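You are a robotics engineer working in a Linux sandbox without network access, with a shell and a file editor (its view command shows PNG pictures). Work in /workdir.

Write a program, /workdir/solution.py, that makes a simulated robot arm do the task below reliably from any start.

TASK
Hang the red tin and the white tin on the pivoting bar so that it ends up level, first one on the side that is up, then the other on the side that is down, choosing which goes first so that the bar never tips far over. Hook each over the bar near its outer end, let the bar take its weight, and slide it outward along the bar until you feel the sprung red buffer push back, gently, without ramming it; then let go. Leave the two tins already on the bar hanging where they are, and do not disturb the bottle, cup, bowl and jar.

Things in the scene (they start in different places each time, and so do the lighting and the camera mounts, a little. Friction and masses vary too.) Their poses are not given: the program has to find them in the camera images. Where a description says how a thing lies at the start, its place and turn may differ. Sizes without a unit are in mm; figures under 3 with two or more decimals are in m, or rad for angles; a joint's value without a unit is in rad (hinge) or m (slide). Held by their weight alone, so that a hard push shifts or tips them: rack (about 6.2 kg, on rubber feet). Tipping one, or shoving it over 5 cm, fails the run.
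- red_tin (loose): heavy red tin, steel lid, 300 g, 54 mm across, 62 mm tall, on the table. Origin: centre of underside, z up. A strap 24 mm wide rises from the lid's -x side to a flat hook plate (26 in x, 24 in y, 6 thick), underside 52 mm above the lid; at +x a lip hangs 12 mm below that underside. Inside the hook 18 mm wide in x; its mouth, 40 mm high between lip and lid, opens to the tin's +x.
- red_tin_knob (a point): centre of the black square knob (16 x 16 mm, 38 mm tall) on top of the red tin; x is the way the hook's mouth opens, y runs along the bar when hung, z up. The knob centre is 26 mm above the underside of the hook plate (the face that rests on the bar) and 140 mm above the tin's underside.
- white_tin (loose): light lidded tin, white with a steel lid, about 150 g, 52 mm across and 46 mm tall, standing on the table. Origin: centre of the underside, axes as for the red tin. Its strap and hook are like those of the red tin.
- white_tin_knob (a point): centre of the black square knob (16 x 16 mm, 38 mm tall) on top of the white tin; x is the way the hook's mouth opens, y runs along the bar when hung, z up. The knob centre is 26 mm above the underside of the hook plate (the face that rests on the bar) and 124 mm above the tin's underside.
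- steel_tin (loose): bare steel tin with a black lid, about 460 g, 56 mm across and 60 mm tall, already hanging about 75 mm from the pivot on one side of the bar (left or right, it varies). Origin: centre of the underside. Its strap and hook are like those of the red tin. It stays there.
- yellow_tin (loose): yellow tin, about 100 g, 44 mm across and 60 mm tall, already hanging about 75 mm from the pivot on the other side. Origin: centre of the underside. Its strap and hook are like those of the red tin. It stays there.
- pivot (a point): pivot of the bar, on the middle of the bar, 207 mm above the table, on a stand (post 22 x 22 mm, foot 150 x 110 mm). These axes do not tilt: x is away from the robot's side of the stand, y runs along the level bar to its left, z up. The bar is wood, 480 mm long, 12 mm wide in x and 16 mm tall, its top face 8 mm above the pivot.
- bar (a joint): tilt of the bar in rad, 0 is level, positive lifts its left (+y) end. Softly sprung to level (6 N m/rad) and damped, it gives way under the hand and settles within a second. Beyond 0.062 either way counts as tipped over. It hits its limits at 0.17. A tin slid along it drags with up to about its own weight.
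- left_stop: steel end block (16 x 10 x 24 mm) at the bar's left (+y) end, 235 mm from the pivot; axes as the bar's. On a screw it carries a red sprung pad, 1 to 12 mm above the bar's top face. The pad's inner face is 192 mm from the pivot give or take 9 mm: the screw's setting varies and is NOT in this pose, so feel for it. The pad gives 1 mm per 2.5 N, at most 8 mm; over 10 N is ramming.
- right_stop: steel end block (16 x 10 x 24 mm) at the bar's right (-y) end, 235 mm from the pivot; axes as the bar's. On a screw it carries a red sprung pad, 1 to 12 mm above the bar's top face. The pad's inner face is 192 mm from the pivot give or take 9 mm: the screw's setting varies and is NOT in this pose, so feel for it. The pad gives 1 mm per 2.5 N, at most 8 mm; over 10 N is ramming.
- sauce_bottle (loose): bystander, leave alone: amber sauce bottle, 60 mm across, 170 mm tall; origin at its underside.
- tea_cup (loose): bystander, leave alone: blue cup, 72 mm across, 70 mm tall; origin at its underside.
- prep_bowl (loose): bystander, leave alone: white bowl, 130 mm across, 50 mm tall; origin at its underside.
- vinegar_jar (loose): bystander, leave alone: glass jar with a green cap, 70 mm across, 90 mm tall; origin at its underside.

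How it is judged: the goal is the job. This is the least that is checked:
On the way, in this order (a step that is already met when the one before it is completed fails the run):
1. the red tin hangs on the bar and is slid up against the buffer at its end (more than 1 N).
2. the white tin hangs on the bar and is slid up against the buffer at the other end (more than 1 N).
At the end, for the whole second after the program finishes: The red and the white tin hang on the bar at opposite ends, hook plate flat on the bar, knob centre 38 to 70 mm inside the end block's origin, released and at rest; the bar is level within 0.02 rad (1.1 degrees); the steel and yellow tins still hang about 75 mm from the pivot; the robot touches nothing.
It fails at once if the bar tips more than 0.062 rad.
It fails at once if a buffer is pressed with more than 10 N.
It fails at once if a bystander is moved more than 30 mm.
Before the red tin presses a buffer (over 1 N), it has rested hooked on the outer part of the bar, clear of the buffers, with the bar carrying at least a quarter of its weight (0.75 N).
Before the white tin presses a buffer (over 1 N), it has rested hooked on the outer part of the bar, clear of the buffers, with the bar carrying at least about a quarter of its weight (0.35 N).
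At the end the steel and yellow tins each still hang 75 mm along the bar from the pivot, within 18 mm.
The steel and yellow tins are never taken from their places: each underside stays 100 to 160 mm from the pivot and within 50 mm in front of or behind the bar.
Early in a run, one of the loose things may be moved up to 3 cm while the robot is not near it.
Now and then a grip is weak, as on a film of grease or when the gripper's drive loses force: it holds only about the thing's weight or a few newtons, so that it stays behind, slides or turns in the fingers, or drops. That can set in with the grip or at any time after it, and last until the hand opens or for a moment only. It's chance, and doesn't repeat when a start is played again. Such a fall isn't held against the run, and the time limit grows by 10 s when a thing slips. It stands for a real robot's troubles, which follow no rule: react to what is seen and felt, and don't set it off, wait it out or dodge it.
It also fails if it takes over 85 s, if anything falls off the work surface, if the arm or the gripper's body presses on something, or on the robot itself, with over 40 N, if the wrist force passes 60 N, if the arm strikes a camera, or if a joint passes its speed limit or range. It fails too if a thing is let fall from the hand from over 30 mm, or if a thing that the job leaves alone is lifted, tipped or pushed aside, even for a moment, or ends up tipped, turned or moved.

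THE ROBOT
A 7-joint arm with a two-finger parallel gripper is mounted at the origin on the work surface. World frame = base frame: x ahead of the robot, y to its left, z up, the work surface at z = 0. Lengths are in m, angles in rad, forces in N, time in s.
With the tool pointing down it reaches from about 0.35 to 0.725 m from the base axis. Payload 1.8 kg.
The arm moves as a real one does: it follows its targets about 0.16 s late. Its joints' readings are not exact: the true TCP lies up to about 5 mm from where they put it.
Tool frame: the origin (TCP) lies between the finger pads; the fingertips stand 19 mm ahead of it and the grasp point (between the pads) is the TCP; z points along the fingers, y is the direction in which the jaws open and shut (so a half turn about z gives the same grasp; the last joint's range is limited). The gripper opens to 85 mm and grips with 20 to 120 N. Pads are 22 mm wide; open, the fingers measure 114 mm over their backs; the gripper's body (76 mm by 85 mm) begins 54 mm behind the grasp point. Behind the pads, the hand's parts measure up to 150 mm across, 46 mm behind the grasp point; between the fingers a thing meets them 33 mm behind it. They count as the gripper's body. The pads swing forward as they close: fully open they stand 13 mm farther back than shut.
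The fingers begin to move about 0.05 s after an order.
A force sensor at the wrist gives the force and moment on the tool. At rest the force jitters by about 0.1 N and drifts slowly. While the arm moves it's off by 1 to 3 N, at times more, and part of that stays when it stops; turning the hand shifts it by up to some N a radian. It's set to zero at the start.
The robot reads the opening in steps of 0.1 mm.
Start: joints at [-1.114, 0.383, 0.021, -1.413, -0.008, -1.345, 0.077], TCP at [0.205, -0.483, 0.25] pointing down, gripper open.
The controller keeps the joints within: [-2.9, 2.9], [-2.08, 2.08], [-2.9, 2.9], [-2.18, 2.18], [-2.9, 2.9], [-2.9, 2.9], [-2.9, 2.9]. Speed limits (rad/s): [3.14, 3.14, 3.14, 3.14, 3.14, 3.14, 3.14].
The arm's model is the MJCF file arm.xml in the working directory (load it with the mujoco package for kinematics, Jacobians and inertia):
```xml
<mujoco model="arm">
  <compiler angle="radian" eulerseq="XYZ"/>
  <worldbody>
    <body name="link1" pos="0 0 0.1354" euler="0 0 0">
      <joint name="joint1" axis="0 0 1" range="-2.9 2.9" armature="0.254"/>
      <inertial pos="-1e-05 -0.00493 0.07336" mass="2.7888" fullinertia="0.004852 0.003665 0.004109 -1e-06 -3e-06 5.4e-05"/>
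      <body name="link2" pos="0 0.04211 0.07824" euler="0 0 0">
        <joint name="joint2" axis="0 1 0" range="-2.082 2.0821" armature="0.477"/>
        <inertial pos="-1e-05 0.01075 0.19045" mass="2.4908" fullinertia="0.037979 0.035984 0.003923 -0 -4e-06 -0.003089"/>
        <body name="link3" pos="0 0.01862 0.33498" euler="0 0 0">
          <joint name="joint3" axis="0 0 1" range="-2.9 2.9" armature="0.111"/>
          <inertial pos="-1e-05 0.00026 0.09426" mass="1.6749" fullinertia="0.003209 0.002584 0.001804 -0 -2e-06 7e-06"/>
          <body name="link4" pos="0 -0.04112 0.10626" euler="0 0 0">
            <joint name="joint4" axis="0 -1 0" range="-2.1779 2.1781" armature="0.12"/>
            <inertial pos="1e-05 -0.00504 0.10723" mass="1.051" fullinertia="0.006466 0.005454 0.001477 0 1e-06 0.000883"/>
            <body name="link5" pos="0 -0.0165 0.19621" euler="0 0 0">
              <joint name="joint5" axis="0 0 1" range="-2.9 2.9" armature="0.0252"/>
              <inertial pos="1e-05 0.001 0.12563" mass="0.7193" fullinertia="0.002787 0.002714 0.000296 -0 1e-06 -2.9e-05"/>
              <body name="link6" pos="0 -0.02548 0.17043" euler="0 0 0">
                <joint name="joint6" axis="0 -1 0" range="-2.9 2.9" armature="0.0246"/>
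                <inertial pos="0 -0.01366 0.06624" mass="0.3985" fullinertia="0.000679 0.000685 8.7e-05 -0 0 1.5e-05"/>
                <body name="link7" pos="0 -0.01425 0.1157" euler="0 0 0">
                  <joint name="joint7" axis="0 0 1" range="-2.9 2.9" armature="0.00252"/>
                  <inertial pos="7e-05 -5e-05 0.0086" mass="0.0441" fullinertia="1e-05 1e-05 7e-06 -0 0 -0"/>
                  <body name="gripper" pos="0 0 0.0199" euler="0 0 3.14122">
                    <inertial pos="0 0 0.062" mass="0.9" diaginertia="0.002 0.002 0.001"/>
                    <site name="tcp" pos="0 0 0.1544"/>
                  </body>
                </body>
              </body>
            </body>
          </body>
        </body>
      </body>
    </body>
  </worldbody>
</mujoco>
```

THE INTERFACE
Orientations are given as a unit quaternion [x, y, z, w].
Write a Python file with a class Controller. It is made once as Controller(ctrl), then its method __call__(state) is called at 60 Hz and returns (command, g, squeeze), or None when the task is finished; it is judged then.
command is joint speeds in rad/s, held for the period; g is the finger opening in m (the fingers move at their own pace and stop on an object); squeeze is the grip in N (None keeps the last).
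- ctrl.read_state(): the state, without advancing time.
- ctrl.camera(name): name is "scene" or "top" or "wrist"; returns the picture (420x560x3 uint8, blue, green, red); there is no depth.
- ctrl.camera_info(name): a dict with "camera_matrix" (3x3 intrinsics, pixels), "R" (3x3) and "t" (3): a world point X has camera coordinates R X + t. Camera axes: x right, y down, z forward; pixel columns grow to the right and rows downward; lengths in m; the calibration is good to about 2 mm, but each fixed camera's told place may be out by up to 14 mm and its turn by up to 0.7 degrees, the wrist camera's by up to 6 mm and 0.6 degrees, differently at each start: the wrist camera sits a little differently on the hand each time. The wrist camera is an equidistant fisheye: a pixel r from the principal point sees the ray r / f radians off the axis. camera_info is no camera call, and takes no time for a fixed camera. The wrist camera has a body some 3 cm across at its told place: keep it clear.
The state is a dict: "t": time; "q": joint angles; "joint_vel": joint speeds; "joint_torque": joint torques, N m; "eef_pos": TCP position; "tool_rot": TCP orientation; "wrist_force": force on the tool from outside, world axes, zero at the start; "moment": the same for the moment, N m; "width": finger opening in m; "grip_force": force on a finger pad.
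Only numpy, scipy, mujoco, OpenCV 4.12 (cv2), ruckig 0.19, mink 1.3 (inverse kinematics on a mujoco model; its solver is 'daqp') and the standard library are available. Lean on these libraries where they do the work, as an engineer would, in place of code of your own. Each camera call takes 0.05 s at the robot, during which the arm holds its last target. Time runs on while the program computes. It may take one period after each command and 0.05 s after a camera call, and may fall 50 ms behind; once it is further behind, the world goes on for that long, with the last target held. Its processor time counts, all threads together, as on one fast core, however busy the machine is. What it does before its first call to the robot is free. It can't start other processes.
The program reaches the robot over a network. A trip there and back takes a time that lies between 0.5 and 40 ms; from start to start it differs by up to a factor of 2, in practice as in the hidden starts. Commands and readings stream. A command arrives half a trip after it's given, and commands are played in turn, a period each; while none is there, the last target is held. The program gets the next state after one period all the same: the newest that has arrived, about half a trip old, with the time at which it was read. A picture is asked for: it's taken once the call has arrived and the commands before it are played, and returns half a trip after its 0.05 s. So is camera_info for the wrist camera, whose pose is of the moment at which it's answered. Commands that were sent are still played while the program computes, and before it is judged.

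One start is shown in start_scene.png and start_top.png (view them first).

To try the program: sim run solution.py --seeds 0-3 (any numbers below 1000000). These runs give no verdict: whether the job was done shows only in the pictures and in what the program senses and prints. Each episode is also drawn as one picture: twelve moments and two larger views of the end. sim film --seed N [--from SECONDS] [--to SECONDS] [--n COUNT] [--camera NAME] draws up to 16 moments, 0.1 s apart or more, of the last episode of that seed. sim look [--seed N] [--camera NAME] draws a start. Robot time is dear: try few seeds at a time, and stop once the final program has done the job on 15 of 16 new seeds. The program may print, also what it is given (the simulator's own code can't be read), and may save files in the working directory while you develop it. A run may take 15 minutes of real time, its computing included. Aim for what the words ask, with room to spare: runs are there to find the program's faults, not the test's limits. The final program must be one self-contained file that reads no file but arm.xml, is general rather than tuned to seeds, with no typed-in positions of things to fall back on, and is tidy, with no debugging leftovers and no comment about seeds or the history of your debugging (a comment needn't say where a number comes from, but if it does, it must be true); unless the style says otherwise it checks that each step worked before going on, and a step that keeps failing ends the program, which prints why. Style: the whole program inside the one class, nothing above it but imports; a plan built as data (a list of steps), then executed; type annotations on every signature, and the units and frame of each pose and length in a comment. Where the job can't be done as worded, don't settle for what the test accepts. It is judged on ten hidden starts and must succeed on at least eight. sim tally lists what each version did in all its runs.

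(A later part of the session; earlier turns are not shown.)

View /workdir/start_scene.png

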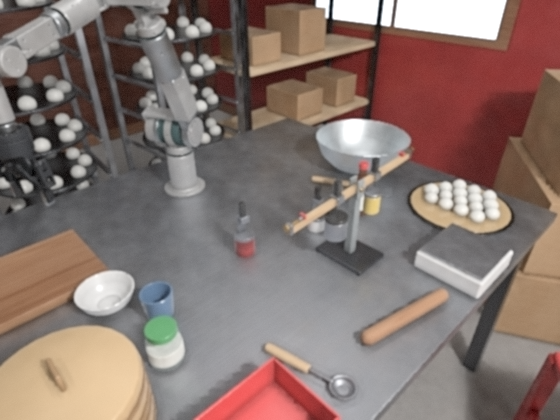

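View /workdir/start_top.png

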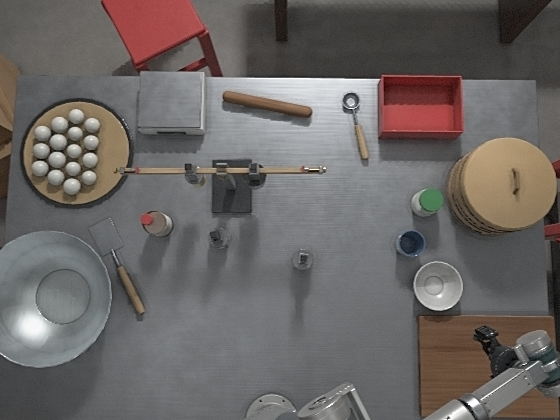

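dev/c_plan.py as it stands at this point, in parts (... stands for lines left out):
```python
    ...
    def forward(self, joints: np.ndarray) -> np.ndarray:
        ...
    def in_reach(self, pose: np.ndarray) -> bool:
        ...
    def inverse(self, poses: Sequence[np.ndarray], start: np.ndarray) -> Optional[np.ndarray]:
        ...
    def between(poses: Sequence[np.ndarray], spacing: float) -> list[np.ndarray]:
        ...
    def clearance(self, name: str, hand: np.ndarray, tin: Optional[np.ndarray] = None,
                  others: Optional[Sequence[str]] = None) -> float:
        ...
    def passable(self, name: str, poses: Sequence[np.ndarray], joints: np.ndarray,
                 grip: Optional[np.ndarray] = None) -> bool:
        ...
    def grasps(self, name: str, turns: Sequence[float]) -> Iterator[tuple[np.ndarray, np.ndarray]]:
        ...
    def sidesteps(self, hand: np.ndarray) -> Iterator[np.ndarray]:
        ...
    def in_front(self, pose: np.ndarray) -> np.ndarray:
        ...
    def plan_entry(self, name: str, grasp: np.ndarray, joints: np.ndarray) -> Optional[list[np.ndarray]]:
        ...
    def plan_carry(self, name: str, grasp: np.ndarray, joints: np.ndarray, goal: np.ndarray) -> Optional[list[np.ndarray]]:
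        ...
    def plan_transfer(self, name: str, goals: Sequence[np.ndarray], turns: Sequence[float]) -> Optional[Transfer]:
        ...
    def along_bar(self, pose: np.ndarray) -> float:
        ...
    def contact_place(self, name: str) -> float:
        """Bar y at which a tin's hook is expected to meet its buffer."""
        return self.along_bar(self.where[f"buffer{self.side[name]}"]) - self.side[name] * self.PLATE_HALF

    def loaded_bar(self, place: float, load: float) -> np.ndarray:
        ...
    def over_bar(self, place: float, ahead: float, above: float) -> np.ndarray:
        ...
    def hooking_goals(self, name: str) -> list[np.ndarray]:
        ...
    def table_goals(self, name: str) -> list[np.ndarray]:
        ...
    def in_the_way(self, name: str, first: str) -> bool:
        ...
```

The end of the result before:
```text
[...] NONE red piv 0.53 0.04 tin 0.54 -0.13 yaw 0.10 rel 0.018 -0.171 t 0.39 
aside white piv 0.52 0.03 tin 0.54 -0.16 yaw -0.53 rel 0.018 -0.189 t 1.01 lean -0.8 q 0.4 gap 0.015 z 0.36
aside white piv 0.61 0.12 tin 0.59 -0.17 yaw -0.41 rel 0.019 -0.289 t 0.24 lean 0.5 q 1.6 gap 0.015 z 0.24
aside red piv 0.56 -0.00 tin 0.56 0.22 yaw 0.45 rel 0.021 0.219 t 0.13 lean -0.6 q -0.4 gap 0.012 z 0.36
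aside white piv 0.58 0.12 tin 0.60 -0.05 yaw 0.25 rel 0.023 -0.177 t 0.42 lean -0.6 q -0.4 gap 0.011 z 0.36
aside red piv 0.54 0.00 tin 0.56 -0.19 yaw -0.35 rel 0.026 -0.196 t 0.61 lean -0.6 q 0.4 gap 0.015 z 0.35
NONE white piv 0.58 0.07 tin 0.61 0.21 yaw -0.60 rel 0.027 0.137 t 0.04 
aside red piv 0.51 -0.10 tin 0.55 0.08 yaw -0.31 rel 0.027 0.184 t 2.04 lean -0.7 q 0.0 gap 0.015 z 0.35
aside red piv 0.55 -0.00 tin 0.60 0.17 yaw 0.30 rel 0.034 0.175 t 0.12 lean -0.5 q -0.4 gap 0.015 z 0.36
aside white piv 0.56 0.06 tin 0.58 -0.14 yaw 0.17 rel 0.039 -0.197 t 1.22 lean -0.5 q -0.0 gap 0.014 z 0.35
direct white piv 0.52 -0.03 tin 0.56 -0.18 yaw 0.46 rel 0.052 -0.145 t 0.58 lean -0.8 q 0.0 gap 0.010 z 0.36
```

```bash
cd /workdir; cat > dev/d_act.py <<'E'
    # ------------------------------------------------------------------ moving and sensing

    def hand(self) -> np.ndarray:
        """The tool's measured pose."""
        pose = self.pose(self.state["eef_pos"])
        pose[:3, :3] = Rotation.from_quat(self.state["tool_rot"]).as_matrix()
        return pose

    def force(self, periods: int) -> np.ndarray:
        """Wrist force in world axes, averaged over the last few periods."""
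        return np.mean(self.forces[-periods:], axis=0)

    def timed(self, path: np.ndarray, lengths: np.ndarray, speed: float) -> np.ndarray:
        """Joint angles, one row per period, along a joint path with given step lengths, from rest to rest."""
        travel = np.r_[0, np.cumsum(lengths)]
        limits, trajectory = InputParameter(1), Trajectory(1)
        limits.target_position, limits.max_velocity = [travel[-1]], [speed]
        limits.max_acceleration, limits.max_jerk = [1.0 if self.held else 1.5], [8.0 if self.held else 12.0]
        Ruckig(1).calculate(limits, trajectory)
        times = np.minimum(np.arange(1, trajectory.duration / self.DT + 1) * self.DT, trajectory.duration)
        return CubicSpline(travel, path)([trajectory.at_time(time)[0][0] for time in times])

    def move(self, poses: Sequence[np.ndarray], speed: float = 0.5, limit: float = 20.0,
             until: Optional[Callable[[], bool]] = None) -> Iterator[np.ndarray]:
        """Moves the tool in straight lines through the poses, barely rounding the corners.

        Stops early when `until` holds. A change of force above `limit`, or a lost tin, is a setback.
        """
        joints, last = self.target, self.forward(self.target)
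        steps = np.zeros((0, 7))  # change of joint angles in each period
        for pose in poses:
            if np.allclose(pose, last, atol=5e-5):
                continue
            samples = self.between([last, pose], 0.025)
            path = self.inverse(samples, joints)
            if path is None:
                raise self.Setback("a pose is out of the arm's reach")
            path = np.vstack([joints, path])
            lengths = np.maximum(np.linalg.norm(pose[:3, 3] - last[:3, 3]) / len(samples),
                                 0.25 * abs(np.diff(path, axis=0)).max(axis=1))
            leg = np.diff(self.timed(path, lengths, speed), axis=0, prepend=[joints])
            overlap = min(len(steps), len(leg), 28) // 2
            steps = np.pad(steps, ((0, len(leg) - overlap), (0, 0)))
            steps[-len(leg):] += leg
            joints, last = path[-1], pose
        before = self.force(6)
        for step in steps:
            if until and until():
                return
            if np.linalg.norm(self.force(3) - before) > limit:
                raise self.Setback("the hand met something")
            yield from self.tick(self.target + step)

    def tick(self, joints: np.ndarray) -> Iterator[np.ndarray]:
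        """Sends one joint target and checks that the fingers have not closed on nothing."""
        yield joints
        if self.held and self.state["width"] < 0.009:
            raise self.Setback("the tin slipped out of the fingers")

    def wait(self, seconds: float) -> Iterator[np.ndarray]:
        """Holds still."""
        for _ in range(round(seconds / self.DT)):
            yield from self.tick(self.target)

    def settle(self) -> Iterator[np.ndarray]:
        """Waits for the arm to catch up with its target and come to rest."""
        yield from self.wait(0.2)
        for _ in range(20):
            before = np.array(self.state["eef_pos"])
            yield from self.wait(0.05)
            if np.linalg.norm(self.state["eef_pos"] - before) < 2e-4:
                return

    def aim(self, pose: np.ndarray) -> np.ndarray:
        """The target that brings the resting tool to a nearby pose, allowing for the servo's standing error."""
        return self.shifted(pose, self.forward(self.target)[:3, 3] - self.state["eef_pos"])

    def look(self) -> View:
        """Takes a wrist picture; the arm must be at rest."""
        picture = self.ctrl.camera("wrist")
        self.state = self.ctrl.read_state()
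        self.rec.append((picture, self.hand(), self.state["width"], self.state["t"], dict(self.where), self.held, self.grip))  #D
        return self.make_view(picture, self.hand(), self.state["width"])

    def set_opening(self, opening: float) -> Iterator[np.ndarray]:
        """Opens or closes the fingers and waits until they stop."""
        self.opening = opening
        yield from self.wait(0.2)
        for _ in range(30):
            before = self.state["width"]
            yield from self.wait(0.05)
            if abs(self.state["width"] - before) < 2e-4:
                return

    def raised(self, pose: np.ndarray) -> np.ndarray:
        """A tool pose lifted to the overhead height, if it is lower."""
        return self.shifted(pose, (0, 0, max(self.OVERHEAD - pose[2, 3], 0)))

    def view_from(self, viewpoints: Sequence[tuple[Sequence[float], float]], views: list[View]) -> Iterator[np.ndarray]:
        """Adds to `views` a picture from each viewpoint (world TCP, forward lean)."""
        self.opening = self.OPEN
        for xyz, lean in viewpoints:
            yield from self.move([self.pose(xyz, 0, -lean, np.pi)], 0.6)
            yield from self.settle()
            views.append(self.look())

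    def check_grip(self, view: View) -> None:
        """Measures how the held tin sits in the fingers."""
        expected = view.hand @ self.grip
        pose, match = self.fit(self.held, [view], expected, (0.001, 0.0003, 0.002, 0.004, 0.02, 0.02), 0.002)
        self.log("grip", self.rel(expected, pose), match, self.state["grip_force"], self.state["width"])  #D

    # ------------------------------------------------------------------ steps

    def survey(self, _: None) -> Iterator[np.ndarray]:
        """Looks over the table, finds everything and gives each tin its end of the bar."""
        views: list[Controller.View] = []
        yield from self.view_from(self.SURVEY[:1], views)
        yield from self.wait(0.15)
        self.target = np.array(self.state["q"])  # the servo's first target need not equal the first reading
        yield from self.view_from(self.SURVEY[1:], views)
        self.calibrate(views)
        match = self.find_rack(views)
        self.log("mount", (self.mount - self.mount0)[:3, 3] * 1e3, "bar", self.where["bar"][:3, 3], self.heading(self.where["bar"]), self.where["bar"][2, 1], match, [round(self.along_bar(self.where[f"buffer{k}"]), 4) for k in (-1, 1)])  #D
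        if match < 0.3:
            raise self.Setback("the bar was not found")
        self.find_bystanders(views)
        for name in self.TINS:
            if not self.find_tin(name, views):
                raise self.Setback(f"the {name} tin was not found")
            self.log("rel", (np.linalg.inv(self.where["stand"]) @ self.where[name])[:2, 3])  #D
        up = int(np.sign(self.where["bar"][2, 1]))
        self.side = {"red": up, "white": -up}

    def make_room(self, name: str) -> Iterator[np.ndarray]:
        """Sets the second tin aside if it stands where the first is to hang."""
        if self.in_the_way(name, "red"):
            yield from self.set_aside(name)

    def set_aside(self, name: str) -> Iterator[np.ndarray]:
        """Moves a standing tin to open table."""
        self.transfer = self.plan_transfer(name, self.table_goals(name), self.ANY_TURN)
        if self.transfer is None:
            raise self.Setback("there is no room to grasp the tin")
        self.log("aside", name, self.transfer.carry[-1][:3, 3])  #D
        yield from self.grasp(name)
        yield from self.move([pose @ self.transfer.grasp for pose in self.transfer.carry[1:]], 0.4)
        yield from self.put_down()

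    def put_down(self) -> Iterator[np.ndarray]:
        """Stands the held tin on the table straight below, lets go and rises."""
        name = self.held
        tin = self.forward(self.target) @ self.grip
        standing = self.pose((*tin[:2, 3], self.standing_height + 0.0005), self.heading(tin))
        yield from self.move([standing @ np.linalg.inv(self.grip)], 0.1)
        yield from self.settle()
        self.held, self.where[name] = None, standing
        yield from self.set_opening(self.AJAR)
        yield from self.move([self.raised(self.forward(self.target))])

    def take(self, name: str) -> Iterator[np.ndarray]:
        """Takes a tin in a grasp that can hang it, first setting it aside if there is none where it stands."""
        self.transfer = self.plan_transfer(name, self.hooking_goals(name), (0,))
        if self.transfer is None:
            yield from self.set_aside(name)
            self.transfer = self.plan_transfer(name, self.hooking_goals(name), (0,))
        if self.transfer is None:
            raise self.Setback("no grasp of the tin reaches the bar")
        yield from self.grasp(name)

    def grasp(self, name: str) -> Iterator[np.ndarray]:
        """Closes in on a knob, correcting from two closer looks, grips it and lifts the tin a little."""
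        transfer, planned = self.transfer, self.where[name]
        self.log("plan", name, "lean", np.arctan2(transfer.grasp[2, 0], -transfer.grasp[2, 2]), "turn", self.heading(transfer.grasp), [p[:3, 3].round(3).tolist() for p in transfer.entry + transfer.carry])  #D
        self.opening = self.AJAR
        views, drift = [], np.zeros(3)
        for stop, spread in zip(transfer.entry, (0.002, 0.0012)):
            yield from self.move([self.shifted(stop, drift)])
            yield from self.settle()
            views.append(self.look())
            pose, match = self.fit(name, views, self.where[name], (spread, spread, 0.001, 0, 0, 0.06), 0.002)
            self.log("look", self.rel(self.where[name], pose), match, pose[2, 3])  #D
            if match < self.LEAST_MATCH:
                raise self.Setback("the tin is not where it was seen")
            self.where[name], drift = pose, (pose - planned)[:3, 3]
        yield from self.move([self.aim(pose @ transfer.grasp)], 0.15, 12.0)
        yield from self.settle()
        seen = np.linalg.inv(self.hand()) @ pose
        self.log("at grasp", self.rel(pose @ transfer.grasp, self.hand()), self.force(6))  #D
        yield from self.set_opening(0.0)
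        self.log("closed", self.state["width"], self.state["grip_force"], self.force(6))  #D
        if not 0.013 < self.state["width"] < 0.025:
            raise self.Setback("the fingers missed the knob")
        self.grip = np.linalg.inv(transfer.grasp)
        self.grip[[0, 2], 3] = seen[[0, 2], 3]  # the jaws centre the knob and square it up
        self.held, self.standing_height = name, self.where.pop(name)[2, 3]
        yield from self.move([self.shifted(self.forward(self.target), (0, 0, self.LIFT))], 0.1)
        yield from self.settle()
        self.log("lifted", self.force(6))  #D
        self.check_grip(self.look())

    def carry(self, name: str) -> Iterator[np.ndarray]:
        """Brings the held tin in front of the bar."""
        yield from self.move([pose @ np.linalg.inv(self.grip) for pose in self.transfer.carry[1:]], 0.4)
        yield from self.settle()

    def refit_bar(self, views: Sequence[View]) -> None:
        """Corrects the bar's line across its length and its heading from close pictures."""
        before = self.where["bar"]
        bar, match = self.fit("bar", views, before, (0.0015, 0, 0, 0, 0, 0.008), 0.002, 2)
        self.log("bar", self.rel(before, bar), match, "at hook", self.rel(before @ self.pose((0, self.along_bar(views[-1].hand), 0)), bar @ self.pose((0, self.along_bar(views[-1].hand), 0))))  #D
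        free, m2 = self.fit("bar", views, bar, (0.001, 0, 0.0015, 0, 0, 0.004), 0.002, 2); self.log("   free", self.rel(bar, free), m2)  #D
        if match < 0.2:
            raise self.Setback("the bar is not where it was seen")
        self.move_bar(bar)

    def move_bar(self, bar: np.ndarray) -> None:
        """Notes a new pose of the bar, and moves what is on it along."""
        change = bar @ np.linalg.inv(self.where["bar"])
        for name in ("bar", "buffer-1", "buffer1", *self.hung):
            self.where[name] = change @ self.where[name]
        self.restore_scene()

    def hook(self, name: str) -> Iterator[np.ndarray]:
        """Passes the hook's mouth over the bar and lowers the tin until the bar carries most of its weight."""
        views = [self.look()]
        self.check_grip(views[0])
        self.refit_bar(views)
        buffer = self.find_buffer(views, self.side[name])
        self.log("buffer", self.along_bar(self.where[f"buffer{self.side[name]}"]), self.along_bar(buffer))  #D
        self.where[f"buffer{self.side[name]}"] = buffer
        place, tool = self.along_bar(self.transfer.carry[-1]), np.linalg.inv(self.grip)
        yield from self.move([self.aim(self.over_bar(place, 0, self.MOUTH_HEIGHT) @ tool)], 0.08, 6.0)
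        yield from self.settle()
        views.append(self.look())
        self.check_grip(views[1])
        self.refit_bar(views[1:])
        self.log("inserted", self.rel(self.over_bar(place, 0, 0), self.hand() @ self.grip))  #D
        free = self.force(8)
        yield from self.move([self.aim(self.over_bar(place, 0, height) @ tool) for height in (0.016, 0.004)], 0.04, 6.0)
        yield from self.settle()
        self.log("engaged", self.force(6) - free, self.rel(self.over_bar(place, 0, 0), self.hand() @ self.grip))  #D
        if self.force(6)[2] - free[2] > 1.4:
            raise self.Setback("the hook's lip landed on the bar")
        load = self.LOAD_SHARE * self.TINS[name].weight
        yield from self.move([self.aim(self.loaded_bar(place, load) @ self.pose((0, place, self.BAR_TOP)) @ tool)], 0.025, 8.0)
        yield from self.settle()
        yield from self.wait(0.3)  #D
        self.log("loaded", self.force(10) - free, load)  #D
        self.free = free

    def slide(self, name: str) -> Iterator[np.ndarray]:
        """Slides the hooked tin outward until the buffer pushes back, then eases off."""
        side, load = self.side[name], self.LOAD_SHARE * self.TINS[name].weight
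        outward, expected = side * self.where["bar"][:3, 1], self.contact_place(name)
        start = self.forward(self.target)
        place = self.along_bar(self.hand() @ self.grip)

        def at(goal: float) -> np.ndarray:
            here, there = (self.loaded_bar(y, load) @ self.pose((0, y, self.BAR_TOP)) for y in (place, goal))
            return there @ np.linalg.inv(here) @ start

        def push(periods: int) -> float:
            return float((self.free - self.force(periods)) @ outward)

        yield from self.move([at(expected - side * 0.006)], 0.015, 7.0)
        yield from self.move([at(expected - side * 0.0045)], 0.004, 7.0)
        drag = push(20)
        yield from self.move([at(expected + side * 0.015)], 0.004, 7.0, lambda: push(5) > drag + 1.8)
        yield from self.wait(0.4)
        pressed = push(6) - drag
        self.log("pressed", pressed, "drag", drag, "past", side * (self.along_bar(self.hand() @ self.grip) - expected), self.force(6) - self.free)  #D
        if pressed < 1.2:
            raise self.Setback("the buffer was not felt")
        yield from self.move([self.shifted(self.forward(self.target), -outward * pressed / self.PAD_STIFFNESS)], 0.01)
        yield from self.wait(0.2)
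        self.log("eased", push(4))  #D

    def release(self, name: str) -> Iterator[np.ndarray]:
        """Lets go, rises, and checks that the tin hangs at its buffer."""
        place = self.contact_place(name)
        self.held = None
        yield from self.set_opening(0.034)
        yield from self.move([self.raised(self.forward(self.target))], 0.3)
        self.opening = self.AJAR
        yield from self.settle()
        self.move_bar(self.loaded_bar(place, self.TINS[name].weight))
        expected = self.where["bar"] @ self.pose((0, place, self.BAR_TOP))
        pose, match = self.fit(name, [self.look()], expected, (0.002, 0.003, 0.001, 0, 0.02, 0.03), 0.002)
        self.log("hung", self.rel(expected, pose), match)  #D
        self.where[name] = pose
        self.hung.append(name)

    def check_level(self, _: None) -> Iterator[np.ndarray]:
        """Looks at the loaded bar from both sides and reports its tilt."""
        views: list[Controller.View] = []
        bar = self.where["bar"]
        yield from self.view_from([((*(bar @ (ahead, 0, 0, 1))[:2], 0.34), 0.3) for ahead in (0.02, -0.12)], views)
        bar, match = self.fit("bar", views, bar, (0.002, 0.002, 0.002, 0.01, 0, 0.005))
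        self.log("tilt", bar[2, 1], match, self.where["bar"][2, 1])  #D

    def execute(self) -> Iterator[np.ndarray]:
        """Runs the plan."""
        self.hung = []
        for step, name in self.PLAN:
            try:
                yield from getattr(self, step)(name)
            except self.Setback as setback:
                self.log(step, name, setback)
                return
E
cat > dev/go.sh <<'E'
cd /workdir; cat dev/a_head.py dev/b_vis.py dev/c_plan.py dev/d_act.py > dev/dbg.py
sim run dev/dbg.py --seeds $1 > o.txt; grep -v drawn o.txt
python - <<'P'
import re,os
for blk in re.split(r'\n(?=seed \d+:)','\n'+open('o.txt').read())[1:]:
    m=re.search(r'dump (\w+)',blk)
    if m: os.rename(f'data/r_{m[1]}.pkl','data/run%s.pkl'%re.match(r'seed (\d+)',blk)[1])
P
grep drawn o.txt | tail -1
E
time bash dev/go.sh 10
```

```text
seed 10: ran (46.79 s, 1.14 s of it while the program computed)
  peaks (forces smoothed over 0.04 s; joint_speed as a share of its limit): {'wrist_N': 7.62, 'joint_speed': 0.63}
  printed:
    7.8 mount [ 4.9486  4.2263 -3.1637] bar [0.641  0.0338 0.2076] -0.09 0.0378 0.56 [-0.197, 0.193]
    7.8 red found [0.4685 0.1234 0.1121] -0.3448 0.2583 5
    7.8 votes [48. 17. -4. 19.] -0.3448
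    7.8 rel [-0.1799  0.0738]
    7.8 white found [ 0.4366 -0.0901  0.0985] -0.4072 0.2246 3
    7.8 votes [53. 29.  2. 24.] -0.4072
    7.8 rel [-0.1924 -0.1417]
    7.8 plan red lean 0.2 turn 0.0 [[0.468, 0.123, 0.31], [0.468, 0.123, 0.191], [0.468, 0.123, 0.132], [0.468, 0.123, 0.132], [0.468, 0.123, 0.239], [0.606, 0.199, 0.244], [0.606, 0.199, 0.244]]
    10.7 look d[1.0 -1.0 0.1]mm r[0.000 0.000 0.046] 0.2805 0.1122
    11.9 look d[-0.9 -0.3 0.4]mm r[0.000 0.000 -0.003] 0.2931 0.1127
    12.7 at grasp d[-0.1 0.2 0.1]mm r[0.001 0.001 -0.000] [ 0.6341 -1.9063 -0.3106]
    13.0 closed 0.0145 79.3514 [ 0.7413 -2.0224  1.6692]
    13.9 lifted [ 0.6147 -2.158  -3.094 ]
    13.9 grip d[0.6 0.3 3.3]mm r[-0.007 -0.033 -0.005] 0.3975 78.7339 0.0144
    16.1 grip d[-0.3 0.2 0.5]mm r[0.013 -0.023 -0.045] 0.4654 78.78 0.0144
    16.1 bar d[0.2 0.0 0.0]mm r[0.000 -0.000 0.002] 0.6378 at hook d[-0.1 -0.0 0.0]mm r[0.000 -0.000 0.002]
    16.1    free d[-0.2 -0.0 -4.3]mm r[0.000 0.000 -0.000] 0.6739
    16.1 buffer 0.193 0.193
    17.4 grip d[-1.4 0.3 -1.9]mm r[0.001 -0.013 -0.024] 0.3813 78.7171 0.0144
    17.4 bar d[-0.4 0.0 -0.0]mm r[0.000 -0.000 0.005] 0.4836 at hook d[-1.3 -0.0 -0.0]mm r[0.000 -0.000 0.005]
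    17.4    free d[-1.4 0.0 -4.5]mm r[-0.000 -0.000 -0.001] 0.5224
    17.4 inserted d[1.3 -0.4 21.6]mm r[0.001 -0.001 -0.005]
    18.2 engaged [ 0.1496 -0.2537 -0.2953] d[0.3 -0.3 4.6]mm r[0.000 -0.002 0.001]
    19.4 loaded [ 0.4306 -0.1249  2.1385] 2.352
    23.0 pressed 2.9012 drag 0.6062 past 0.0007 [-0.6454 -3.5403  1.8987]
    23.4 eased 3.5768
    24.9 hung d[-0.5 -1.2 0.5]mm r[0.000 0.003 -0.014] 0.35
    24.9 plan white lean 0.2 turn 0.0 [[0.436, -0.09, 0.31], [0.436, -0.09, 0.177], [0.437, -0.09, 0.119], [0.437, -0.09, 0.119], [0.437, -0.09, 0.239], [0.577, -0.127, 0.245], [0.577, -0.127, 0.245]]
    27.0 look d[0.9 -0.9 0.8]mm r[0.000 0.000 -0.007] 0.2922 0.0993
    28.3 look d[-0.8 -0.0 -0.5]mm r[0.000 0.000 -0.018] 0.299 0.0988
    29.1 at grasp d[-0.2 -1.1 0.0]mm r[0.000 0.001 -0.001] [ 0.434  -1.885  -0.5184]
    29.4 closed 0.0144 79.1195 [-0.0478 -2.0604  0.9049]
    30.3 lifted [ 0.5686 -1.9353 -1.8749]
    30.3 grip d[-0.5 0.4 3.7]mm r[0.003 0.014 0.001] 0.3934 22.0752 0.0155
    32.5 grip d[-2.1 -0.1 3.9]mm r[-0.004 0.063 -0.014] 0.4487 82.8939 0.0141
    32.5 bar d[-0.5 -0.0 0.0]mm r[-0.000 -0.000 -0.005] 0.5926 at hook d[-1.4 0.0 0.0]mm r[-0.000 -0.000 -0.005]
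    32.5    free d[0.3 -0.0 4.2]mm r[0.000 0.000 -0.000] 0.5888
    32.5 buffer -0.197 -0.198
    33.7 grip d[-2.3 -0.2 2.1]mm r[0.003 0.056 -0.016] 0.4321 82.8875 0.0141
    33.7 bar d[-1.1 0.0 0.0]mm r[0.000 0.000 0.001] 0.4788 at hook d[-1.0 0.0 0.0]mm r[0.000 0.000 0.001]
    33.7    free d[0.4 -0.0 0.5]mm r[0.000 -0.000 0.000] 0.4802
    33.7 inserted d[1.1 0.8 21.7]mm r[-0.000 -0.001 -0.000]
    34.5 engaged [ 1.3979 -0.3854  0.3554] d[0.8 0.9 4.5]mm r[0.000 -0.003 -0.003]
    35.6 loaded [3.4982 0.6587 2.364 ] 1.176
    40.8 pressed 1.8787 drag 1.4498 past 0.0018 [6.7093 2.8612 2.3518]
    41.1 eased 3.3092
    42.8 hung d[-1.5 0.3 -0.9]mm r[-0.000 0.000 -0.040] 0.3198
    45.4 tilt 0.0038 0.52 -0.0027
    dump 8f378d
1 run
seed 10 drawn, picture: /workdir/pics/film_17_10.png

real	2m0.753s
user	0m0.057s
sys	0m0.042s
```

View /workdir/pics/film_17_10.png

```bash
cd /workdir; cat > dev/lib.py <<'E'
import sys,time,pickle,numpy as np,cv2
np.set_printoptions(precision=4,suppress=True,linewidth=200,threshold=100000)
exec(''.join(open(f'/workdir/dev/{f}.py').read() for f in('a_head','b_vis','c_plan','d_act')))
class C:
    def read_state(s): return dict(q=np.zeros(7),wrist_force=np.zeros(3),t=0,eef_pos=np.zeros(3),tool_rot=[0,0,0,1])
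    def camera_info(s,n): return dict(camera_matrix=np.eye(3),R=np.eye(3),t=np.zeros(3))
def load(s):
    D=pickle.load(open(f'data/run{s}.pkl','rb'));c=Controller(C());c.mount=D['mount'];c.lens=D['lens'];return c,D
def view(c,D,i):
    r=D['rec'][i]
    for n in c.geoms: c.place(n,c.PARKED)
    c.where=dict(r[4]);c.held=r[5];c.grip=r[6];c.restore_scene();return c.make_view(*r[:3])
def draw(c,v,names,ctr=None,r=60,f=3,gain=1):
    im=((np.exp(v.image)-25)*gain).clip(0,255).astype('u1'); im=cv2.resize(im,None,fx=f,fy=f,interpolation=cv2.INTER_CUBIC)
    for n,T in names:
        c.set_fingers(v.width);c.place(n,T);p,_=c.outline(n,.002);w=p@T[:3,:3].T+T[:3,3];w=w[c.visible(v,w)]
        for x,y in (c.project(v,w)+.5)*f-.5: cv2.circle(im,(round(x),round(y)),1,(0,255,0),-1)
    if ctr is None: return im
    return cv2.getRectSubPix(im,(2*r*f,2*r*f),(ctr[0]*f,ctr[1]*f))
E
cat > dev/sh.py <<'E'
exec(open('dev/lib.py').read())
c,D=load(sys.argv[1]);I=[]
for i in map(int,sys.argv[2:]):
    v=view(c,D,i);N=[(n,c.where[n]) for n in('bar','red','white') if n in c.where]+([(c.held,v.hand@c.grip)] if c.held else [])
    im=draw(c,v,N,(240,225),75,4,1.4);cv2.putText(im,'%d t=%.1f'%(i,D['rec'][i][3]),(5,25),0,.8,(0,255,255),2);I.append(im)
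while len(I)%3: I.append(I[0]*0)
cv2.imwrite('m.png',np.vstack([np.hstack(I[i:i+3]) for i in range(0,len(I),3)]))
E
python dev/sh.py 10 6 7 8 9 10 12 13 14 15; python -c "
exec(open('dev/lib.py').read())
c,D=load(10);L=D['log'];print(L[(L[:,0]>29)&(L[:,0]<33)][::6][:,[0,6,7,8,9,10,11]]);print(L[(L[:,0]>19)&(L[:,0]<24)][::6][:,[0,2,5,6,7,8,9]]);print(L[(L[:,0]>35)&(L[:,0]<42)][::8][:,[0,2,4,5,6,7,8,9]])"
```

View /workdir/m.png

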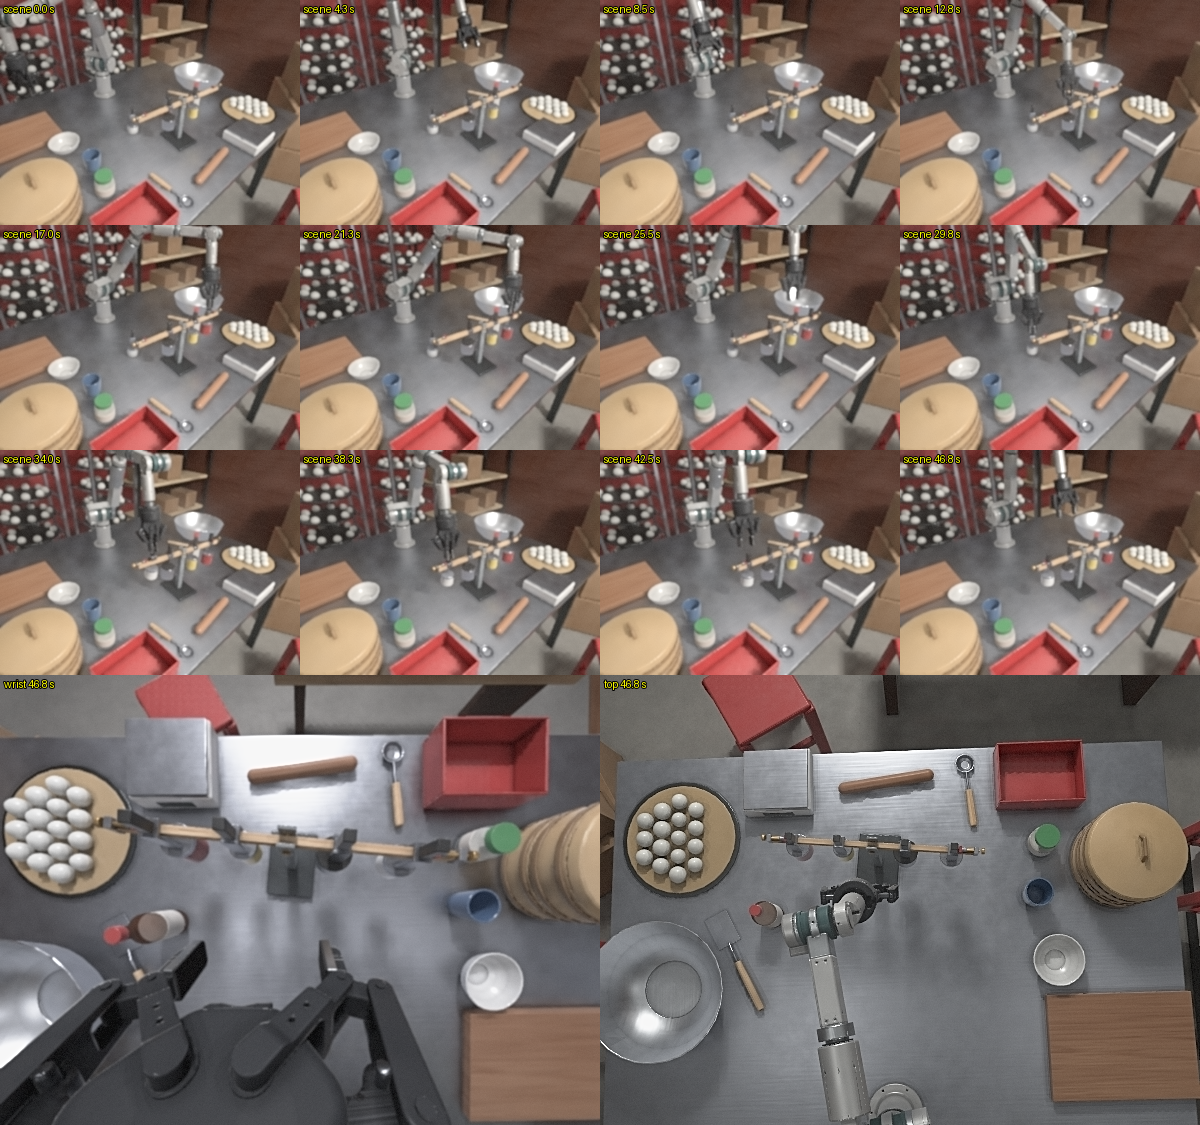

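```text
[[29.0083  0.1379  0.4336 -1.917  -0.4825  0.042   0.    ]
 [29.1083  0.1377  0.4618 -2.0069 -0.3556  0.042   0.    ]
 [29.2083  0.1376  0.2315 -2.1081 -0.3475  0.0312  0.    ]
 [29.3083  0.1375 -0.2456 -2.3316 -0.0784  0.0162  0.3758]
 [29.4083  0.1376 -0.138  -1.8772  1.4128  0.0144 79.0929]
 [29.5083  0.1376  0.258  -2.3901 -0.1748  0.0144 78.6022]
 [29.6083  0.1375  2.2017 -2.0962 -1.5029  0.0154 29.5282]
 [29.7083  0.1416 -0.5922 -2.0077 -3.179   0.0155 22.4528]
 [29.8083  0.1501  0.1201 -1.9217 -0.2615  0.0155 22.0795]
 [29.9083  0.1545  0.1183 -1.401  -1.8885  0.0155 22.0758]
 [30.0083  0.1561  0.0332 -1.7967 -1.0553  0.0155 22.0753]
 [30.1083  0.1567  0.1812 -1.5964 -1.5749  0.0155 22.0752]
 [30.2083  0.157   0.4606 -1.9793 -1.8196  0.0155 22.0749]
 [30.3667  0.1573  0.6615 -1.9232 -1.8045  0.0155 22.0755]
 [30.4667  0.1573  0.2715 -1.8668 -1.7004  0.0155 22.077 ]
 [30.5667  0.1574  0.6636 -2.0203 -1.7765  0.0155 22.0779]
 [30.6667  0.1582  0.8238 -1.3707 -2.1682  0.0155 22.0758]
 [30.7667  0.1631  0.0968 -2.044  -2.1192  0.0155 22.0746]
 [30.8667  0.1762  0.7212 -2.2906 -2.7629  0.0155 22.0751]
 [30.9667  0.1976  0.7921 -2.0869 -2.7595  0.0155 22.0755]
 [31.0667  0.2238  0.1736 -0.8519 -2.3146  0.0155 22.0769]
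 [31.1667  0.2483  1.0953 -0.367  -2.3155  0.0155 22.0818]
 [31.2667  0.2657  0.3847 -2.4389 -0.6215  0.0155 22.0857]
 [31.3667  0.2757  1.0134  0.1326 -0.9436  0.0155 22.0688]
 [31.4667  0.2802 -0.8648 -0.8294 -1.4424  0.0155 21.6674]
 [31.5667  0.2826 -1.127  -3.7082 -2.3341  0.0155 21.0893]
 [31.6667  0.2843  1.3775  0.2981 -0.9002  0.0141 82.7415]
 [31.7667  0.2855  0.786  -2.1925 -0.4794  0.0141 82.752 ]
 [31.8667  0.286   2.6721 -2.1717 -2.0823  0.0141 82.8072]
 [31.9667  0.2863  2.1666 -3.4315 -1.0472  0.0141 82.8788]
 [32.0667  0.2863  1.1953 -2.8861 -2.1029  0.0141 82.9077]
 [32.1667  0.2856  0.9519 -2.2045 -1.6214  0.0141 82.903 ]
 [32.2667  0.2852  0.8288 -2.5664 -2.0109  0.0141 82.899 ]
 [32.3667  0.2848  0.7238 -2.6298 -1.7831  0.0141 82.896 ]
 [32.5167  0.2844  0.7102 -2.5219 -1.7011  0.0141 82.8932]
 [32.6167  0.2843  0.104  -2.5544 -1.6737  0.0141 82.8912]
 [32.7167  0.2843  0.3222 -1.638  -2.106   0.0141 82.8915]
 [32.8167  0.2842  0.666  -2.3893 -2.2383  0.0141 82.8913]
 [32.9167  0.2839  1.4755 -2.8342 -1.6138  0.0141 82.891 ]]
[[19.0167  0.197   0.1968  0.2513  0.8304 -2.5456 -1.3155]
 [19.1167  0.197   0.1968  0.2508  0.8035 -2.6023 -1.0522]
 [19.2167  0.197   0.1968  0.2506  0.783  -2.387  -1.0809]
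 [19.3167  0.197   0.1968  0.2505  0.9201 -2.2707 -0.8146]
 [19.4167  0.197   0.1969  0.2505  1.0598 -2.3758 -0.7289]
 [19.5167  0.1973  0.1969  0.2504  1.128  -2.3396 -0.784 ]
 [19.6167  0.1988  0.1969  0.2503  1.0632 -2.5752 -0.6065]
 [19.7167  0.2003  0.1972  0.2495  1.3346 -2.6808 -0.5899]
 [19.8167  0.2018  0.1984  0.2484  0.6021 -2.8091  0.3611]
 [19.9167  0.2032  0.2007  0.2481  0.574  -3.2874 -0.763 ]
 [20.0167  0.2047  0.2028  0.2485  0.3427 -3.6219 -0.8505]
 [20.1167  0.2062  0.2046  0.2488  0.6891 -2.5005 -1.2452]
 [20.2167  0.2077  0.206   0.249   0.5034 -2.7171 -0.7204]
 [20.3167  0.2091  0.2074  0.249   1.0262 -2.6106 -0.9883]
 [20.4167  0.2094  0.2088  0.249   0.7056 -2.732  -0.9162]
 [20.5167  0.2098  0.2097  0.249   1.0583 -2.7755 -0.6288]
 [20.6167  0.2102  0.2099  0.249   0.697  -2.9597 -0.6347]
 [20.7167  0.2106  0.2103  0.249   0.736  -2.8975 -0.8783]
 [20.8167  0.2108  0.2106  0.249   0.6374 -2.9796 -0.8849]
 [20.9167  0.2112  0.2109  0.249   0.5371 -2.9637 -1.0829]
 [21.0167  0.2115  0.2112  0.249   0.8102 -2.87   -0.8826]
 [21.1167  0.2119  0.2116  0.249   0.6656 -2.9046 -0.7878]
 [21.2167  0.2123  0.2121  0.2489  0.7543 -3.1053 -0.8425]
 [21.3167  0.2127  0.2124  0.2489  0.8588 -3.0689 -0.699 ]
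 [21.4167  0.2131  0.2129  0.2489  0.6367 -2.8021 -0.9634]
 [21.5167  0.2135  0.2133  0.2488  1.0444 -2.9884 -1.2565]
 [21.6167  0.2139  0.2137  0.2488  0.6698 -2.7787 -0.9275]
 [21.7167  0.2143  0.2141  0.2488  1.0539 -2.8709 -1.1829]
 [21.8167  0.2147  0.2145  0.2487  0.7548 -3.074  -1.073 ]
 [21.9167  0.2151  0.2147  0.2487  0.6914 -3.3412 -0.8909]
 [22.0167  0.2155  0.2148  0.2486  0.6129 -3.4128 -1.2431]
 [22.1167  0.2159  0.2149  0.2486  0.5198 -3.7292 -0.876 ]
 [22.2167  0.2163  0.2151  0.2486  0.2902 -3.7878 -1.0602]
 [22.3167  0.2167  0.2152  0.2486  0.3441 -3.9348 -0.844 ]
 [22.4167  0.2171  0.2154  0.2486  0.2785 -4.1037 -1.0001]
 [22.5167  0.2175  0.2155  0.2486  0.2309 -4.5294 -1.0361]
 [22.6167  0.2179  0.2157  0.2486 -0.1066 -4.6575 -1.0015]
 [22.7167  0.2179  0.2159  0.2486  0.0159 -5.021  -1.073 ]
 [22.8167  0.2179  0.216   0.2486 -0.0439 -5.3219 -1.1834]
 [22.9167  0.2179  0.2161  0.2486 -0.1516 -5.6791 -1.1393]
 [23.0167  0.2179  0.2162  0.2486 -0.0046 -5.7557 -1.1007]
 [23.1167  0.2172  0.2163  0.2486  0.1188 -6.0224 -1.1251]
 [23.2167  0.2167  0.2162  0.2486  0.4178 -5.845  -1.1299]
 [23.3167  0.2167  0.2162  0.2486  0.6277 -5.7358 -1.0357]
 [23.4167  0.2167  0.2162  0.2486  0.3017 -5.8047 -1.0664]
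 [23.5167  0.2167  0.2177  0.2485  1.8677 -3.3526  0.1611]
 [23.6167  0.2167  0.2237  0.2473  0.8521 -2.6224 -1.1914]
 [23.7167  0.2167  0.2239  0.2477  1.5154 -2.5336 -0.8719]
 [23.8167  0.2167  0.2234  0.2477  1.1469 -2.7886 -0.4258]
 [23.9167  0.2167  0.2236  0.2476  0.963  -2.0826 -1.2287]]
[[35.0083 -0.1328  0.6249 -0.1314  0.2592  2.112  -1.6329  0.5735]
 [35.1417 -0.1328  0.6248 -0.1315  0.2574  2.7484 -2.2518  0.3027]
 [35.275  -0.1328  0.6247 -0.1315  0.257   3.7643 -1.9435  0.6408]
 [35.4083 -0.1328  0.6247 -0.1316  0.2568  3.9984 -1.6406  0.6053]
 [35.5417 -0.1328  0.6246 -0.1317  0.2567  4.3146 -1.4473  0.7805]
 [35.675  -0.1339  0.6246 -0.1319  0.2566  4.8302 -1.548   0.7751]
 [35.8083 -0.1359  0.6245 -0.132   0.2564  5.7364 -1.52    0.8721]
 [35.9417 -0.1379  0.6243 -0.1329  0.2559  6.5817 -1.4349  0.7772]
 [36.075  -0.1399  0.624  -0.1351  0.2555  7.4189 -1.1816  1.1518]
 [36.2083 -0.1419  0.6239 -0.1362  0.255   7.8403 -0.7759  1.3144]
 [36.3417 -0.1439  0.6237 -0.1378  0.2547  7.8939 -1.0401  1.1761]
 [36.475  -0.1458  0.6235 -0.14    0.2547  8.0805 -1.529   0.8411]
 [36.6083 -0.1461  0.6233 -0.1418  0.2547  7.9271 -1.3886  1.1527]
 [36.7417 -0.1466  0.6233 -0.1423  0.2546  7.7403 -1.3357  1.1646]
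 [36.875  -0.1472  0.6232 -0.1429  0.2546  7.8057 -1.3007  1.1325]
 [37.0083 -0.1475  0.6232 -0.1434  0.2546  7.9284 -1.4251  1.1472]
 [37.1417 -0.148   0.6231 -0.1437  0.2546  7.7172 -1.3411  1.3337]
 [37.275  -0.1485  0.6231 -0.1442  0.2545  7.5185 -1.0452  1.1475]
 [37.4083 -0.1491  0.6231 -0.1447  0.2545  7.9223 -0.8908  1.3597]
 [37.5417 -0.1496  0.623  -0.1452  0.2545  7.9947 -1.0425  1.1038]
 [37.675  -0.1501  0.623  -0.1458  0.2545  8.158  -1.2259  0.7302]
 [37.8083 -0.1507  0.6229 -0.1463  0.2544  7.3878 -0.8826  0.7382]
 [37.9417 -0.1512  0.6229 -0.1468  0.2544  7.7778 -0.916   0.7982]
 [38.075  -0.1517  0.6228 -0.1473  0.2544  7.4043 -1.0791  0.6212]
 [38.2083 -0.1523  0.6228 -0.1479  0.2544  7.5101 -1.0827  0.7203]
 [38.3417 -0.1528  0.6227 -0.1484  0.2544  7.5935 -0.828   0.6631]
 [38.475  -0.1533  0.6227 -0.1489  0.2543  7.5543 -1.0129  0.7525]
 [38.6083 -0.1538  0.6226 -0.1494  0.2543  7.5666 -1.1067  0.6956]
 [38.7417 -0.1544  0.6226 -0.15    0.2543  7.5874 -1.1748  0.3484]
 [38.875  -0.1549  0.6225 -0.1505  0.2543  7.5822 -1.2143  0.6933]
 [39.0083 -0.1554  0.6225 -0.151   0.2543  7.6846 -1.1233  0.671 ]
 [39.1417 -0.156   0.6225 -0.1516  0.2543  7.6148 -1.1229  0.6804]
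 [39.275  -0.1565  0.6224 -0.1518  0.2542  7.2841 -0.9443  0.7615]
 [39.4083 -0.157   0.6224 -0.1519  0.2541  7.6156 -0.6105  0.8043]
 [39.5417 -0.1576  0.6224 -0.1521  0.254   7.4711 -0.6536  0.9905]
 [39.675  -0.1581  0.6224 -0.1522  0.254   7.3469 -0.4419  0.5641]
 [39.8083 -0.1586  0.6224 -0.1524  0.2539  7.4583 -0.2315  0.695 ]
 [39.9417 -0.1592  0.6224 -0.1525  0.2538  7.2737  0.1079  0.6833]
 [40.075  -0.1597  0.6224 -0.1527  0.2538  7.333   0.1043  0.6656]
 [40.2083 -0.1602  0.6224 -0.1528  0.2537  7.4292  0.0701  0.6545]
 [40.3417 -0.1608  0.6224 -0.1529  0.2536  7.4131  0.6312  0.6684]
 [40.475  -0.1609  0.6224 -0.1531  0.2536  7.393   0.5353  0.5836]
 [40.6083 -0.1609  0.6224 -0.1531  0.2535  7.4167  0.6098  0.6772]
 [40.7417 -0.1609  0.6224 -0.1531  0.2535  7.437   0.6186  0.6945]
 [40.875  -0.1603  0.6224 -0.1531  0.2535  7.4011  0.5847  0.5926]
 [41.0083 -0.1601  0.6224 -0.1531  0.2535  7.4603  0.4179  0.6705]
 [41.1417 -0.1601  0.6224 -0.1531  0.2535  7.3479  0.5371  0.6669]
 [41.275  -0.1601  0.6168 -0.1593  0.2531  0.1221 -2.0704  1.2811]
 [41.4083 -0.1601  0.6171 -0.1618  0.2532  0.6765 -1.815  -0.9011]
 [41.5417 -0.1601  0.6182 -0.1614  0.2538 -0.0721 -1.3804 -0.1403]
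 [41.675  -0.1601  0.6193 -0.162   0.2583  0.7307 -2.7038 -2.2175]
 [41.8083 -0.1601  0.62   -0.163   0.2752  1.6097 -1.8383 -2.2351]
 [41.9417 -0.1601  0.6204 -0.165   0.2966  0.5746 -3.3897  0.8631]]
```

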